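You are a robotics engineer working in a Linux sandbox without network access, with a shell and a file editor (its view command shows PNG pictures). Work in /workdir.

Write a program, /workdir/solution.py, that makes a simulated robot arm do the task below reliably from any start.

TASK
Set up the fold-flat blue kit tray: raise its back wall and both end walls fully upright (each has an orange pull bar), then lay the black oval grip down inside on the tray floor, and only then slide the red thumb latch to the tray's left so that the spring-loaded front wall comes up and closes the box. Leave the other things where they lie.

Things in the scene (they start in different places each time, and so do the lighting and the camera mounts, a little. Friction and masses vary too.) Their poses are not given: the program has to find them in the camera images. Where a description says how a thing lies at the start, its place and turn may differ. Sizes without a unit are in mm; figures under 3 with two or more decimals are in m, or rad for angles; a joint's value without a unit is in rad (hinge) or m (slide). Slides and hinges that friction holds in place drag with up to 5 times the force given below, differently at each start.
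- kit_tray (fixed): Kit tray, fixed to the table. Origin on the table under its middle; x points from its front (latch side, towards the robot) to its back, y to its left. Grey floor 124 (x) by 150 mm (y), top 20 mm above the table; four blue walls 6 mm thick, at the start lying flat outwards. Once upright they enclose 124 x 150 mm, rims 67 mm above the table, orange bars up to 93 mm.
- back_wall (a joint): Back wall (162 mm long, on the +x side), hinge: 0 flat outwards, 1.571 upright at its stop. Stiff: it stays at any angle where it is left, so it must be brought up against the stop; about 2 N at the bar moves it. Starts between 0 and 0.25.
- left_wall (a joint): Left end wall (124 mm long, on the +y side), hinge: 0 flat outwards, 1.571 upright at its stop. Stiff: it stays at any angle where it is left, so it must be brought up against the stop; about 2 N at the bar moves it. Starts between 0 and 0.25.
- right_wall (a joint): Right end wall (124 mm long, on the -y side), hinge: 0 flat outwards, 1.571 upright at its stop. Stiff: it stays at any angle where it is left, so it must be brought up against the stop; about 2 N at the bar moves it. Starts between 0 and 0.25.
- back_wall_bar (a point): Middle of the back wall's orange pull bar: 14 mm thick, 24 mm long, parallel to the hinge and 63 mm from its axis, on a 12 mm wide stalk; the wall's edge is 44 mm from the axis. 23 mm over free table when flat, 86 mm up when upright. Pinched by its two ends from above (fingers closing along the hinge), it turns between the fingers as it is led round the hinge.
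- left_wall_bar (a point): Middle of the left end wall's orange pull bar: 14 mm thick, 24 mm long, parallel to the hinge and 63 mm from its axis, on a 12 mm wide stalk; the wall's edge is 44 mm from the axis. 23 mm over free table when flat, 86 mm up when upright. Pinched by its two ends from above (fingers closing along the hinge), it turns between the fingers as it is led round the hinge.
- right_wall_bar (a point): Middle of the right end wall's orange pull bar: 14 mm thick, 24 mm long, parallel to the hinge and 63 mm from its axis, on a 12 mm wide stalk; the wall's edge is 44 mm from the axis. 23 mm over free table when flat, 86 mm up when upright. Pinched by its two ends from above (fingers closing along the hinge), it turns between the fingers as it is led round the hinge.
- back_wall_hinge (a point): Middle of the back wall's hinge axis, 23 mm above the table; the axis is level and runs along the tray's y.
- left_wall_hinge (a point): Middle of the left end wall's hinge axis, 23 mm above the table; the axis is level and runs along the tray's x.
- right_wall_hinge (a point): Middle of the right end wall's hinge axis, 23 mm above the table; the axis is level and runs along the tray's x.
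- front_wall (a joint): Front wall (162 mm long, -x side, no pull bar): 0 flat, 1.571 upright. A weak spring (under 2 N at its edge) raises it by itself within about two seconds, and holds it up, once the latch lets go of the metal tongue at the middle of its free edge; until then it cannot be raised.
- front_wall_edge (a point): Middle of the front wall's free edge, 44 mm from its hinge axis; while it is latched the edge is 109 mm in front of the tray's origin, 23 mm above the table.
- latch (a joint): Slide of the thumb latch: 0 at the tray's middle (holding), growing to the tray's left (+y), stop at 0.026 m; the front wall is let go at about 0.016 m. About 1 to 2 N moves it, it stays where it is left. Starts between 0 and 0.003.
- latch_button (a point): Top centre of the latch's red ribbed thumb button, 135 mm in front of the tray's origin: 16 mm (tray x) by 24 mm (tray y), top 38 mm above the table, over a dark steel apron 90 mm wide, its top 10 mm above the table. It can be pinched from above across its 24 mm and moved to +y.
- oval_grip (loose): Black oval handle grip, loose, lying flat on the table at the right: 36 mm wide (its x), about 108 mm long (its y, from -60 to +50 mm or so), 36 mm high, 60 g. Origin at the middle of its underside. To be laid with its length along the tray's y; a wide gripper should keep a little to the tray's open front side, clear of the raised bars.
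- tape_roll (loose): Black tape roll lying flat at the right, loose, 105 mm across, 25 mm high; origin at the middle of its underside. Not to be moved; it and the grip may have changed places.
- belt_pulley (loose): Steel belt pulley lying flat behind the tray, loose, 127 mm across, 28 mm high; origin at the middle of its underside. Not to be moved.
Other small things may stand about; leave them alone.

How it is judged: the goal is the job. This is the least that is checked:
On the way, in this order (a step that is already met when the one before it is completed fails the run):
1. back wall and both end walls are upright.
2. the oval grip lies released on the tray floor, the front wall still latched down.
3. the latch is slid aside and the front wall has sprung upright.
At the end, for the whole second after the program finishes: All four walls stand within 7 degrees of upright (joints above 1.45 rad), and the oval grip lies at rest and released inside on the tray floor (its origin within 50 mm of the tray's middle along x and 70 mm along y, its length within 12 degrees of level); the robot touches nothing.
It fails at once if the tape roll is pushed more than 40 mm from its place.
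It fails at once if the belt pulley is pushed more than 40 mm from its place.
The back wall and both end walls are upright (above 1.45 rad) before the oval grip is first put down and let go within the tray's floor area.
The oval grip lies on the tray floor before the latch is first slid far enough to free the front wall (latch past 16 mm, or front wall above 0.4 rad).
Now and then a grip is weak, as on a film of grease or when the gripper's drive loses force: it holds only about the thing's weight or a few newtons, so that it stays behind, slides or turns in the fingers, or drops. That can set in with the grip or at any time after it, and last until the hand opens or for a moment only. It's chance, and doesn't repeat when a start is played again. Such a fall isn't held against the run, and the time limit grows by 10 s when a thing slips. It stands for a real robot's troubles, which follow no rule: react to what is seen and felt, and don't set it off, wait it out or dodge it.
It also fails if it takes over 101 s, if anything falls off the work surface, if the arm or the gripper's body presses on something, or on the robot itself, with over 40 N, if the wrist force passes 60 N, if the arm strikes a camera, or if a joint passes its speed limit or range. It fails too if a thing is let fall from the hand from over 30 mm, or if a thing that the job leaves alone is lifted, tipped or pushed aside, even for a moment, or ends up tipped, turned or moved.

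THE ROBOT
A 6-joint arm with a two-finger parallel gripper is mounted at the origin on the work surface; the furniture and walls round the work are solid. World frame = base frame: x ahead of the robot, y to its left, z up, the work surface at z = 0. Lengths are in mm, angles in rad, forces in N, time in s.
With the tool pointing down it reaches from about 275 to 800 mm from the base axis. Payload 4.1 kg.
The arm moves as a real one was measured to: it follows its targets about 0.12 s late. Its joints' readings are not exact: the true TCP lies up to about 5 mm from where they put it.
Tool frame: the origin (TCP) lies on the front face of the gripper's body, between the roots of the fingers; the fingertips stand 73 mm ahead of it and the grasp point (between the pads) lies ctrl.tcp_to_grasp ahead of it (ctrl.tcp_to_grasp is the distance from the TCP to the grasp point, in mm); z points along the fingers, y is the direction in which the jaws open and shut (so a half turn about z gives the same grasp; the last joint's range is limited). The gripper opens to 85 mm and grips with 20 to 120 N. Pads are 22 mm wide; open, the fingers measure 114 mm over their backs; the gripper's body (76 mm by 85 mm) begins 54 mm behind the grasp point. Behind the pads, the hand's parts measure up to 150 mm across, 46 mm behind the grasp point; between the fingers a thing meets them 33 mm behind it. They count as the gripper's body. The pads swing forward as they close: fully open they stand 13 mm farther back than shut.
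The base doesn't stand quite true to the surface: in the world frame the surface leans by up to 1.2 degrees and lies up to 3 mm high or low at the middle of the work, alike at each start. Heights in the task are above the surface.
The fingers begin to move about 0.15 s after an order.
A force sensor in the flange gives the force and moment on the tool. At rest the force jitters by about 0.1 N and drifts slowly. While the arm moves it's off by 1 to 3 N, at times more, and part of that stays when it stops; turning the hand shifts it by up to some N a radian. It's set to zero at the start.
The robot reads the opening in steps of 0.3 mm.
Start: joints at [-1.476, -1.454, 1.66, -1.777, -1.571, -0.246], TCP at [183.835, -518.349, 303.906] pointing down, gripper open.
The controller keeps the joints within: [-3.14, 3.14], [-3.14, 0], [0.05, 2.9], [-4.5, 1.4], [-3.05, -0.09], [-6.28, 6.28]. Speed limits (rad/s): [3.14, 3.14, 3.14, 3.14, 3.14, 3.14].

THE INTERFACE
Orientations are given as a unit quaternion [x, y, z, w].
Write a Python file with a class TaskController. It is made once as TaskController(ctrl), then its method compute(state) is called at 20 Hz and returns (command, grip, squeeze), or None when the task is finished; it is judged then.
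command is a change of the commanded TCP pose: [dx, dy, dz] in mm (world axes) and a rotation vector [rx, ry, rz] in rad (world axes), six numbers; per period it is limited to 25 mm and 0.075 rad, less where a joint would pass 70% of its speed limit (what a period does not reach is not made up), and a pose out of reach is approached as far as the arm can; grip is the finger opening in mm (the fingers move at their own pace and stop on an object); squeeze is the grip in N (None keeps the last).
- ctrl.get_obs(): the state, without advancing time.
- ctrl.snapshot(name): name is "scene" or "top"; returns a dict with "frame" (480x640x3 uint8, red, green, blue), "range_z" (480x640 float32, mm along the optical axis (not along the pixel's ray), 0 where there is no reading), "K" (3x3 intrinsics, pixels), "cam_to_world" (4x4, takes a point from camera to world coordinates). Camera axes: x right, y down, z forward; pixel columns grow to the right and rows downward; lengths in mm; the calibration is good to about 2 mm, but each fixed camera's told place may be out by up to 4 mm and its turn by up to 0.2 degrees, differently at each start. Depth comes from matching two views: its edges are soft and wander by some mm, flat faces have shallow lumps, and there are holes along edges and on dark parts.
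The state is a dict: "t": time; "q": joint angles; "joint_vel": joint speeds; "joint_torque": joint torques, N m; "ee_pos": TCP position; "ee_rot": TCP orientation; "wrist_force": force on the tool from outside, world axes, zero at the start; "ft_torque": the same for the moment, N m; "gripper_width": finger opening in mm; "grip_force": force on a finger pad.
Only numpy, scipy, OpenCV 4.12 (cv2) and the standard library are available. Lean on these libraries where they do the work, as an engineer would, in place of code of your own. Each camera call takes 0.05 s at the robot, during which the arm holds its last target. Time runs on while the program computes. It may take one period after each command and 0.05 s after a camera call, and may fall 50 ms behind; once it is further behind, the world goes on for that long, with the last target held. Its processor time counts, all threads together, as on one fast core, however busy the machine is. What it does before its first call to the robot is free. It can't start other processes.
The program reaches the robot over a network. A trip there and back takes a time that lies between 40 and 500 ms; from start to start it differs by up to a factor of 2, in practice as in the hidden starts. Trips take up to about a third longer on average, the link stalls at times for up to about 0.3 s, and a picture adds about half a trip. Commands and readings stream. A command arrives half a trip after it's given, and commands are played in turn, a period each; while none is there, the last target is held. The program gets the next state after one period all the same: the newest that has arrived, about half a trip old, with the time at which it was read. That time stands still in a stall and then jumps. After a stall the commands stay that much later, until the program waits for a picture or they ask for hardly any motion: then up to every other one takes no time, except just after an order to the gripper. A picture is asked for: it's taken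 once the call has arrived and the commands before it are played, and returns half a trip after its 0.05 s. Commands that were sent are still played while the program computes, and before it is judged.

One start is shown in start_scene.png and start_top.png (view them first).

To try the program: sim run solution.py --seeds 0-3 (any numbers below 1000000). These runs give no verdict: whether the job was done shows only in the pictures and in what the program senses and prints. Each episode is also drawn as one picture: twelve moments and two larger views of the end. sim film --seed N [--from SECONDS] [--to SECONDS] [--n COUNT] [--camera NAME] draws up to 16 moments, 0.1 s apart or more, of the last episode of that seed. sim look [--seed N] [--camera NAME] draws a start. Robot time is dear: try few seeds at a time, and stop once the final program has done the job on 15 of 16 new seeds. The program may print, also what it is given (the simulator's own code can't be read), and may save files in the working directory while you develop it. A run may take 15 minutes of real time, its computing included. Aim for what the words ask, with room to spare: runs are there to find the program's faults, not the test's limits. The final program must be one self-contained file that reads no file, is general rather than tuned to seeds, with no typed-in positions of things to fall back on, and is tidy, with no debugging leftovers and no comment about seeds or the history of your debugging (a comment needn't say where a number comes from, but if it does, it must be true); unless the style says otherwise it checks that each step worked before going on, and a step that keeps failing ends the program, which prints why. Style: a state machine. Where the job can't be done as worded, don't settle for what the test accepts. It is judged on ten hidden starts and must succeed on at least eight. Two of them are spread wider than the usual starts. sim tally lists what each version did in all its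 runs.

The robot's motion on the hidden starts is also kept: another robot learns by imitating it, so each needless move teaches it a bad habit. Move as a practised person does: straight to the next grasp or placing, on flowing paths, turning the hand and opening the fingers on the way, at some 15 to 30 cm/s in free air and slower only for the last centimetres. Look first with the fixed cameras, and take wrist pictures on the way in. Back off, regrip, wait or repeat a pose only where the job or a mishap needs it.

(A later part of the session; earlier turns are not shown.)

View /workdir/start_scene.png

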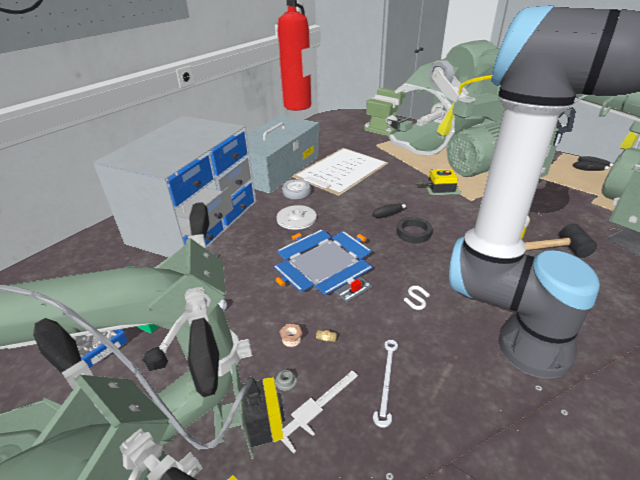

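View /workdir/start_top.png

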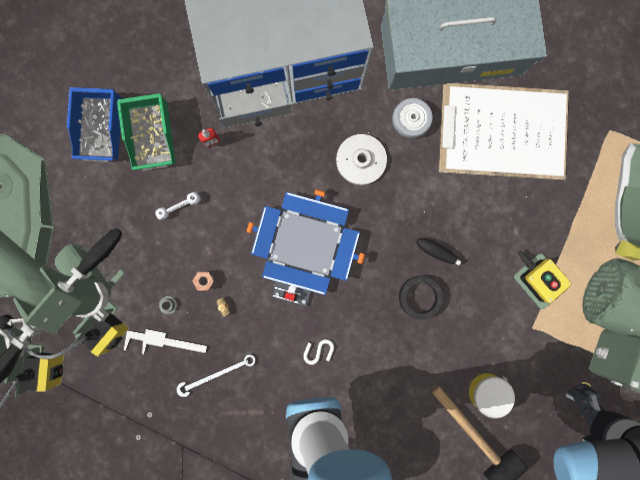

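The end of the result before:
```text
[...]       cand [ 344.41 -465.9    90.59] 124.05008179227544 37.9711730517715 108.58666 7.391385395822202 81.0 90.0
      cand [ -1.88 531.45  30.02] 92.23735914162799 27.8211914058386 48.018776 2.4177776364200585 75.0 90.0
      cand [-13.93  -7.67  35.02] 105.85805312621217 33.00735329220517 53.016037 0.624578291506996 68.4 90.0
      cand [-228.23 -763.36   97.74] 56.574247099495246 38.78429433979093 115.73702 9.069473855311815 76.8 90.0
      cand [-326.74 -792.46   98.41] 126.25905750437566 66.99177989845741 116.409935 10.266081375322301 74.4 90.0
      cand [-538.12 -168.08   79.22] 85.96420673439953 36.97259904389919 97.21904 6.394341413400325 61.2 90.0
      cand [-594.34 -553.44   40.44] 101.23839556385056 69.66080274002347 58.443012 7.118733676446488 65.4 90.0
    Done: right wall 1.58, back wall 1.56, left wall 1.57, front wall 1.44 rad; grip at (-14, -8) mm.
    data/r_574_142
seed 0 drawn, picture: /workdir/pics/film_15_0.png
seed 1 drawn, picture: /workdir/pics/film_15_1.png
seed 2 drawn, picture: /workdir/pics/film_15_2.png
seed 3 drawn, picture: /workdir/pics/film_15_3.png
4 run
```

View /workdir/pics/film_15_3.png

```bash
cd /workdir; tr -s ' ' < data/r_589_61.txt | awk '($1>8.8&&$1<10.0)||($1>11.0&&$1<12.6&&NR%2)||($1>19.8&&$1<20.8)||($1>22.9&&$1<23.7)||($1>25.2&&$1<27.2)'
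```

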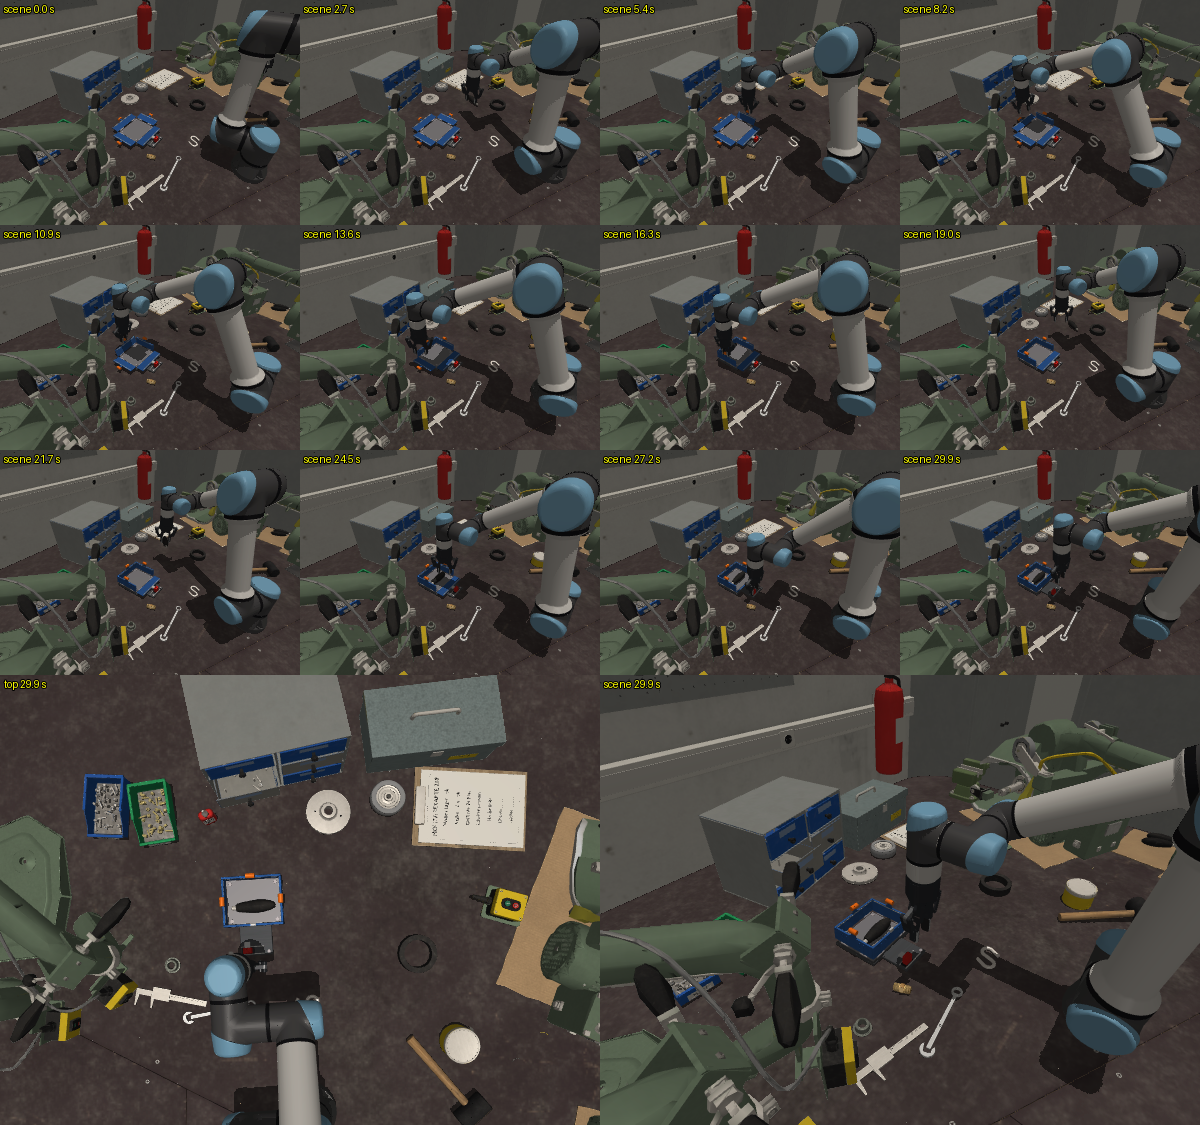

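```text
8.82 TAKE_BAR tgt[130.5 0. 28.2] tip[130.5 -0. 36.3] F[-1.4 -1. 0.5] 2 o42.8 w46.0 g0.0 q-0.3
8.87 TAKE_BAR tgt[130.5 0. 28.2] tip[130.5 0. 33.1] F[-1.7 -0.2 0.5] 2 o41.2 w46.0 g0.0 q-0.3
8.92 TAKE_BAR tgt[130.5 0. 28.2] tip[130.4 0. 30.5] F[-2. 0.2 -0.6] 2 o39.6 w46.0 g0.0 q-0.3
8.97 TAKE_BAR tgt[130.5 0. 28.2] tip[130.4 0.1 29.1] F[-1.3 -0.2 -0.8] 2 o38.0 w46.0 g0.0 q-0.3
9.02 TAKE_BAR tgt[130.5 0. 28.2] tip[130.5 0.1 28.5] F[-0.9 -0.4 -0.8] 1 o36.4 w46.0 g0.0 q-0.3
9.06 TAKE_BAR tgt[130.5 0. 28.2] tip[130.5 0. 28.3] F[-0.9 -0.3 -0.5] 1 o34.8 w44.5 g0.0 q-0.3
9.12 TAKE_BAR tgt[130.5 0. 28.2] tip[130.5 0. 28.2] F[-0.9 -0.6 -0.2] 1 o33.2 w42.8 g0.0 q-0.3
9.17 TAKE_BAR tgt[130.5 0. 28.2] tip[130.5 0. 28.2] F[-1.2 -0.8 -0.2] 1 o31.6 w41.3 g0.0 q-0.3
9.21 TAKE_BAR tgt[130.5 0. 28.2] tip[130.5 -0. 28.2] F[-1.1 -0.6 -0.1] 1 o30.0 w39.8 g0.0 q-0.3
9.27 TAKE_BAR tgt[130.5 0. 28.2] tip[130.5 -0. 28.2] F[-0.5 -0.4 -0.1] 1 o28.4 w38.0 g0.0 q-0.3
9.32 TAKE_BAR tgt[130.5 0. 28.2] tip[130.6 -0.1 28.3] F[-1.4 -2.7 0.3] 3 o26.8 w36.5 g1.1 q-0.3
9.37 TAKE_BAR tgt[130.5 -2.5 28.2] tip[130.6 -0.7 28.4] F[-1.3 -7.1 0.6] 7 o25.2 w35.0 g2.9 q-0.3
9.42 TAKE_BAR tgt[130.5 -5. 28.2] tip[130.6 -1.2 28.6] F[ -1.6 -10.3 0.6] 10 o23.6 w33.3 g4.8 q-0.3
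9.47 TAKE_BAR tgt[130.5 -6.2 28.2] tip[130.6 -1.9 28.7] F[ -1. -14.4 1.1] 15 o0.0 w31.8 g6.8 q-0.3
9.51 TAKE_BAR tgt[130.5 -6.1 28.2] tip[130.6 -2.3 28.8] F[ -1.7 -18.9 1.2] 19 o0.0 w30.3 g8.9 q-0.3
9.57 TAKE_BAR tgt[130.5 -6.4 28.2] tip[130.6 -3.5 28.9] F[ -2.2 -15.8 3.4] 16 o0.0 w28.8 g7.6 q-0.3
9.62 TAKE_BAR tgt[130.5 -6.5 28.2] tip[130.6 -4.7 28.9] F[-3.6 -8.4 5.4] 11 o0.0 w27.0 g4.1 q-0.3
9.67 TAKE_BAR tgt[130.5 -6.5 28.2] tip[130.6 -5.7 28.8] F[-2.1 -4.5 3.7] 6 o0.0 w25.2 g1.8 q-0.3
9.72 TAKE_BAR tgt[130.5 -6.5 28.2] tip[130.7 -6.5 28.8] F[-2.4 -2.7 5.3] 6 o0.0 w23.8 g7.1 q-0.3
9.77 TAKE_BAR tgt[130.5 -6.5 28.2] tip[130.7 -6.5 28.8] F[-2.6 -0.9 5.8] 6 o0.0 w23.5 g21.9 q-0.3
9.82 SWING_WALL tgt[130.5 -6.5 28.5] tip[130.7 -6.6 28.7] F[-3. 0.3 5.5] 6 o0.0 w23.5 g22.0 q-0.3
9.87 SWING_WALL tgt[130.2 -6.5 29.5] tip[130.7 -6.6 28.7] F[-3.2 0.3 5.4] 6 o0.0 w23.5 g22.0 q-0.3
9.91 SWING_WALL tgt[129.8 -6.5 31.1] tip[130.7 -6.6 28.7] F[-3.3 0.5 5.5] 6 o0.0 w23.5 g22.0 q-0.3
9.97 SWING_WALL tgt[129.2 -6.5 33.3] tip[130.7 -6.6 28.7] F[-3.3 0.6 5.3] 6 o0.0 w23.5 g21.9 q-0.3
11.07 SWING_WALL tgt[67.4 -6.4 79.6] tip[76.4 -6.4 80. ] F[8.1 1.7 5.3] 10 o0.0 w23.5 g21.6 q-0.4
11.16 SWING_WALL tgt[67.5 -6.4 79.7] tip[71.7 -6.3 80.6] F[8. 1.2 6. ] 10 o0.0 w23.5 g21.7 q-0.4
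11.27 SWING_WALL tgt[66.3 -6.4 79.8] tip[69.2 -6.4 80.8] F[7.3 0.8 5.5] 9 o0.0 w23.5 g21.7 q-0.4
11.37 SWING_WALL tgt[65.8 -6.4 79.9] tip[68.7 -6.4 80.8] F[7.9 0.6 5.1] 9 o0.0 w23.5 g21.7 q-0.4
11.47 SWING_WALL tgt[65.2 -6.4 80. ] tip[68.1 -6.4 80.9] F[8.2 0.2 4.7] 9 o0.0 w23.5 g21.6 q-0.4
11.57 SWING_WALL tgt[64.3 -6.4 80.1] tip[67.3 -6.3 80.9] F[7.7 0.3 3.6] 9 o0.0 w23.5 g21.6 q-0.4
11.67 SWING_WALL tgt[63.7 -6.4 80.1] tip[66.7 -6.4 80.9] F[ 7.3 -0.2 3. ] 8 o0.0 w23.5 g21.5 q-0.4
11.77 SWING_WALL tgt[63. -6.4 80.1] tip[65.9 -6.3 80.9] F[7.6 0.5 2.8] 8 o0.0 w23.5 g21.5 q-0.4
11.87 SWING_WALL tgt[62.3 -6.4 80. ] tip[65.2 -6.3 81. ] F[ 6.9 -0. 2.8] 7 o0.0 w23.5 g21.4 q-0.4
11.97 SWING_WALL tgt[61.8 -6.4 80. ] tip[64.7 -6.3 81. ] F[13.9 -0.8 -0.9] 14 o0.0 w23.5 g21.1 q-0.4
12.07 SWING_WALL tgt[64.6 -6.3 81. ] tip[64.5 -6.3 81. ] F[21.5 -1.8 -4.8] 22 o46.0 w23.5 g20.6 q-0.4
12.17 SWING_WALL tgt[64.6 -6.3 81. ] tip[64.3 -6.3 81. ] F[26.5 -1.8 -7.9] 28 o46.0 w23.5 g20.3 q-0.4
12.27 SWING_WALL tgt[64.6 -6.3 81. ] tip[64.8 -6.2 81.1] F[ 8.4 -0.2 -3.3] 9 o46.0 w23.5 g20.7 q-0.4
12.37 TAKE_BAR tgt[64.6 -6.3 84.6] tip[64.5 -6.3 80.9] F[-1. -0.7 0.2] 1 o46.0 w35.3 g0.0 q-0.4
12.46 TAKE_BAR tgt[64.6 -6.3 95.2] tip[64.6 -6.3 81. ] F[-1.2 -0.9 0.6] 2 o46.0 w45.7 g0.0 q-0.4
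12.57 TAKE_BAR tgt[ 62.6 -1.8 103.4] tip[64.5 -6.3 82.3] F[-0.8 -0.1 0.2] 1 o46.0 w46.0 g0.0 q-0.4
19.81 TAKE_GRIP tgt[-163.6 -328.7 10.9] tip[-163.7 -328.6 30.2] F[-3.2 -0.9 -0.3] 3 o58.0 w57.9 g0.0 q1.2
19.87 TAKE_GRIP tgt[-163.6 -328.7 10. ] tip[-163.6 -328.6 25.4] F[-2.9 -0.3 -0.5] 3 o58.0 w57.9 g0.0 q1.2
19.92 TAKE_GRIP tgt[-163.6 -328.7 10. ] tip[-163.6 -328.7 21.7] F[0. 0. 0.] 0 o0.0 w57.9 g0.0 q1.2
19.97 TAKE_GRIP tgt[-163.6 -328.7 10. ] tip[-163.6 -328.7 18.2] F[ 0.3 0.5 -0.5] 1 o0.0 w57.9 g0.0 q1.2
20.23 TAKE_GRIP tgt[-163.6 -328.7 10. ] tip[-163.6 -328.7 10.1] F[ 0.1 0.5 -0.4] 1 o0.0 w52.3 g0.0 q1.2
20.27 TAKE_GRIP tgt[-163.6 -328.7 10. ] tip[-163.7 -328.7 10. ] F[-0. 0.5 -0.7] 1 o0.0 w44.8 g0.0 q1.2
20.32 TAKE_GRIP tgt[-163.6 -328.7 10. ] tip[-163.6 -328.7 10. ] F[ 0.2 0.1 -0.8] 1 o0.0 w37.4 g0.0 q1.2
20.38 TAKE_GRIP tgt[-163.6 -328.7 10. ] tip[-163.5 -328.9 10.2] F[-0.4 0.3 -0.6] 1 o0.0 w35.3 g46.7 q1.2
20.43 TAKE_GRIP tgt[-163.6 -328.7 10. ] tip[-163.5 -328.8 10.2] F[0.2 0.7 1.1] 1 o0.0 w35.3 g46.9 q1.2
20.48 LAY_GRIP tgt[-163.6 -328.7 10.9] tip[-163.5 -328.8 10.2] F[-0.1 1.1 1. ] 1 o0.0 w35.3 g46.9 q1.2
20.52 LAY_GRIP tgt[-163.6 -328.7 13.6] tip[-163.5 -328.8 10.2] F[0.1 0.7 1.1] 1 o0.0 w35.3 g46.9 q1.2
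20.57 LAY_GRIP tgt[-163.6 -328.7 18.1] tip[-163.5 -328.8 10.2] F[-0.2 0.8 0.9] 1 o0.0 w35.3 g46.9 q1.2
20.62 LAY_GRIP tgt[-163.6 -328.7 24.4] tip[-163.6 -328.8 10.2] F[0.1 0.2 0. ] 0 o0.0 w35.3 g46.9 q1.2
20.68 LAY_GRIP tgt[-163.6 -328.7 32.6] tip[-163.6 -328.7 10.3] F[ 0. 0.2 -2. ] 2 o0.0 w35.3 g46.6 q1.2
20.73 LAY_GRIP tgt[-163.6 -328.7 42.5] tip[-163.7 -328.6 11.3] F[-0.7 -0.1 -2. ] 2 o0.0 w35.3 g46.6 q1.2
20.77 LAY_GRIP tgt[-163.6 -328.7 54.2] tip[-163.8 -328.6 13.6] F[-0.2 0.5 -2.7] 3 o0.0 w35.3 g46.6 q1.2
22.93 LAY_GRIP tgt[-13.6 -12.4 31.9] tip[-13.7 -12.3 49.5] F[ 3.3 0.7 -1.3] 4 o0.0 w35.3 g46.5 q1.1
22.98 LAY_GRIP tgt[-13.6 -12.4 31. ] tip[-13.7 -12.4 46. ] F[ 2.5 -0.3 -1.4] 3 o0.0 w35.3 g46.5 q1.1
23.02 LAY_GRIP tgt[-13.6 -12.4 31. ] tip[-13.6 -12.4 42.4] F[ 2.6 0.7 -1.4] 3 o0.0 w35.3 g46.5 q1.1
23.07 LAY_GRIP tgt[-13.6 -12.4 31. ] tip[-13.6 -12.3 39. ] F[ 2.9 1.2 -1.3] 3 o0.0 w35.3 g46.5 q1.1
23.12 LAY_GRIP tgt[-13.6 -12.4 31. ] tip[-13.6 -12.4 35.9] F[ 2.5 -0.5 -2.6] 4 o50.0 w35.3 g46.5 q1.1
23.18 LAY_GRIP tgt[-13.6 -12.4 31. ] tip[-13.7 -12.3 33.3] F[ 3.4 0.1 -2.4] 4 o50.0 w35.3 g46.5 q1.1
23.23 LAY_GRIP tgt[-13.6 -12.4 31. ] tip[-13.7 -12.3 31.9] F[ 4. -0.4 -2.2] 5 o50.0 w35.3 g46.5 q1.1
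23.27 LAY_GRIP tgt[-13.6 -12.4 31. ] tip[-13.7 -12.3 31.2] F[ 3. -0. -1.5] 3 o50.0 w35.3 g46.5 q1.1
23.32 LAY_GRIP tgt[-13.6 -12.4 31. ] tip[-13.7 -12.3 31. ] F[ 2.7 -0.1 -1.6] 3 o50.0 w35.3 g46.5 q1.1
23.38 LAY_GRIP tgt[-13.6 -12.4 31. ] tip[-13.6 -12.4 31. ] F[ 3. -0.4 -1.2] 3 o50.0 w35.3 g46.5 q1.1
23.43 TAKE_BUTTON tgt[-13.6 -12.4 31.9] tip[-13.6 -12.4 30.9] F[ 3.2 0. -0.2] 3 o50.0 w40.1 g0.0 q1.1
23.48 TAKE_BUTTON tgt[-13.6 -12.4 34.6] tip[-13.6 -12.4 31. ] F[ 3.1 -0. -0.5] 3 o50.0 w47.2 g0.0 q1.1
23.52 TAKE_BUTTON tgt[-13.6 -12.4 39.1] tip[-13.6 -12.4 31. ] F[ 3.1 0.1 -0.1] 3 o50.0 w49.9 g0.0 q1.1
23.57 TAKE_BUTTON tgt[-13.6 -12.4 45.3] tip[-13.6 -12.4 31. ] F[ 3.5 -0. -0.4] 4 o50.0 w49.9 g0.0 q1.1
23.62 TAKE_BUTTON tgt[-13.6 -12.4 53.3] tip[-13.6 -12.3 31.2] F[ 3.1 -0.4 -0.6] 3 o50.0 w49.9 g0.0 q1.1
23.68 TAKE_BUTTON tgt[-13.7 -12.4 63. ] tip[-13.7 -12.4 32.3] F[ 2.8 -0.2 -1.2] 3 o50.0 w49.9 g0.0 q1.1
25.23 TAKE_BUTTON tgt[-137.6 -5.6 27.9] tip[-137.1 -5.6 47.9] F[ 5.2 5.3 -1.5] 8 o50.0 w49.9 g0.0 q-0.5
25.27 TAKE_BUTTON tgt[-137.6 -5.6 27. ] tip[-137.5 -5.6 42.9] F[ 6.1 5.3 -0.6] 8 o50.0 w49.9 g0.0 q-0.5
25.32 TAKE_BUTTON tgt[-137.6 -5.6 27. ] tip[-137.5 -5.6 38.9] F[0. 0. 0.] 0 o0.0 w49.9 g0.0 q-0.5
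25.37 TAKE_BUTTON tgt[-137.6 -5.6 27. ] tip[-137.5 -5.6 35.8] F[-0.6 0.2 -1.1] 1 o0.0 w49.9 g0.0 q-0.5
25.63 TAKE_BUTTON tgt[-137.6 -5.6 27. ] tip[-137.6 -5.6 27.1] F[-0.3 -0. -0.3] 0 o0.0 w44.3 g0.0 q-0.5
25.69 TAKE_BUTTON tgt[-137.6 -5.6 27. ] tip[-137.6 -5.6 27. ] F[ 0.2 0.4 -0.6] 1 o0.0 w35.6 g0.0 q-0.5
25.74 TAKE_BUTTON tgt[-137.6 -5.6 27. ] tip[-137.6 -5.6 27. ] F[-0.1 0.1 -0.4] 0 o0.0 w27.9 g0.0 q-0.5
25.79 TAKE_BUTTON tgt[-137.6 -5.6 27. ] tip[-137.5 -5.7 27.1] F[-3.1 1.4 4.2] 5 o0.0 w23.5 g24.6 q-0.5
25.84 TAKE_BUTTON tgt[-137.6 -5.6 27. ] tip[-137.5 -5.6 27.1] F[-1.6 0.9 3. ] 4 o0.0 w23.5 g24.5 q-0.5
25.89 SLIDE_LATCH tgt[-137.6 -4.7 27. ] tip[-137.5 -5.6 27.1] F[-1.8 1. 3.1] 4 o0.0 w23.5 g24.5 q-0.5
25.94 SLIDE_LATCH tgt[-137.6 -2. 27. ] tip[-137.6 -5.6 27.1] F[-1.7 0.9 3.5] 4 o0.0 w23.5 g24.5 q-0.5
25.99 SLIDE_LATCH tgt[-137.6 1.4 27. ] tip[-137.5 -5.6 27.1] F[-1.7 0.9 3.3] 4 o0.0 w23.5 g24.5 q-0.5
26.04 SLIDE_LATCH tgt[-137.6 4.8 27. ] tip[-137.5 -5.6 27.1] F[-1.8 0.4 3.2] 4 o0.0 w23.5 g24.5 q-0.5
26.08 SLIDE_LATCH tgt[-137.6 8.2 27. ] tip[-137.5 -5.5 27.1] F[-1.5 -2.6 1.5] 3 o0.0 w23.5 g24.3 q-0.5
26.14 SLIDE_LATCH tgt[-137.6 11.6 27. ] tip[-137.6 -4.6 27.1] F[-2.1 -3.6 0.1] 4 o0.0 w23.5 g24.2 q-0.5
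26.19 SLIDE_LATCH tgt[-137.6 15. 27. ] tip[-137.5 -2.5 27.1] F[-1.4 -3. 0.2] 3 o0.0 w23.5 g24.2 q-0.5
26.24 SLIDE_LATCH tgt[-137.6 17.7 27. ] tip[-137.6 0.3 27.1] F[-0.5 -3.7 0. ] 4 o0.0 w23.5 g24.1 q-0.5
26.29 SLIDE_LATCH tgt[-137.6 18.6 27. ] tip[-137.5 3.5 27.1] F[-0.8 -3.8 -0.3] 4 o0.0 w23.5 g24.1 q-0.5
26.33 SLIDE_LATCH tgt[-137.6 18.6 27. ] tip[-137.5 6.3 27.1] F[-0. -3. -0.5] 3 o0.0 w23.5 g24.1 q-0.5
26.38 SLIDE_LATCH tgt[-137.6 18.6 27. ] tip[-137.5 9.7 27.1] F[-0.8 -2.9 -1. ] 3 o0.0 w23.5 g24.0 q-0.5
26.44 SLIDE_LATCH tgt[-137.6 18.6 27. ] tip[-137.5 13.4 27.1] F[-0.4 -2.4 -1.5] 3 o42.0 w23.5 g24.0 q-0.5
26.49 SLIDE_LATCH tgt[-137.6 18.6 27. ] tip[-137.5 15.9 27.1] F[-0. -2.2 -2.8] 4 o42.0 w23.5 g23.9 q-0.5
26.54 SLIDE_LATCH tgt[-137.6 18.6 27. ] tip[-137.5 17.3 27.1] F[ 0.4 -3. -2.6] 4 o42.0 w23.5 g23.9 q-0.5
26.59 SLIDE_LATCH tgt[-137.6 18.6 27. ] tip[-137.5 17.9 27.1] F[ 0.2 -2.4 -2.1] 3 o42.0 w23.5 g23.9 q-0.5
26.64 SLIDE_LATCH tgt[-137.6 18.6 27. ] tip[-137.5 18.2 27.1] F[ 0.4 -2.9 -1.6] 3 o42.0 w23.5 g23.9 q-0.5
26.69 SLIDE_LATCH tgt[-137.6 18.6 27. ] tip[-137.5 18.3 27.1] F[ 0.1 -2.9 -1.1] 3 o42.0 w23.5 g23.9 q-0.5
26.74 SLIDE_LATCH tgt[-137.6 18.6 27.9] tip[-137.5 18.5 27. ] F[-0.5 -0.7 -0.3] 1 o42.0 w28.2 g0.0 q-0.5
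26.78 SLIDE_LATCH tgt[-137.6 18.6 30.3] tip[-137.6 18.6 27. ] F[-0.5 -0.2 -0.1] 1 o42.0 w34.2 g0.0 q-0.5
26.84 SLIDE_LATCH tgt[-137.6 18.6 34.5] tip[-137.6 18.6 27. ] F[-0.8 -0.4 -0.1] 1 o42.0 w41.6 g0.0 q-0.5
26.89 SLIDE_LATCH tgt[-137.6 18.6 40.3] tip[-137.6 18.6 27. ] F[-0.8 -0.5 -0.3] 1 o42.0 w41.9 g0.0 q-0.5
26.94 SLIDE_LATCH tgt[-137.6 18.6 47.8] tip[-137.6 18.6 27.3] F[-0.9 -0.3 -1. ] 1 o42.0 w41.9 g0.0 q-0.5
26.99 SLIDE_LATCH tgt[-138.2 18.6 56.9] tip[-137.7 18.7 28.2] F[-0.3 0.5 -1.2] 1 o42.0 w41.9 g0.0 q-0.5
27.04 SLIDE_LATCH tgt[-140.1 18.6 67.6] tip[-137.7 18.7 30.4] F[-0.2 0.4 -0.1] 0 o42.0 w41.9 g0.0 q-0.5
27.09 SLIDE_LATCH tgt[-143.7 18.6 79.5] tip[-137.8 18.7 34.2] F[-0.4 0.4 -1.5] 2 o42.0 w41.9 g0.0 q-0.5
27.14 SLIDE_LATCH tgt[-148.4 18.6 91. ] tip[-137.8 18.7 39.5] F[-0.8 -0.3 -1.6] 2 o42.0 w41.9 g0.0 q-0.5
27.19 SLIDE_LATCH tgt[-153.2 18.6 100.7] tip[-137.9 18.6 46.4] F[ 0. 0.6 -2. ] 2 o42.0 w41.9 g0.0 q-0.5
```

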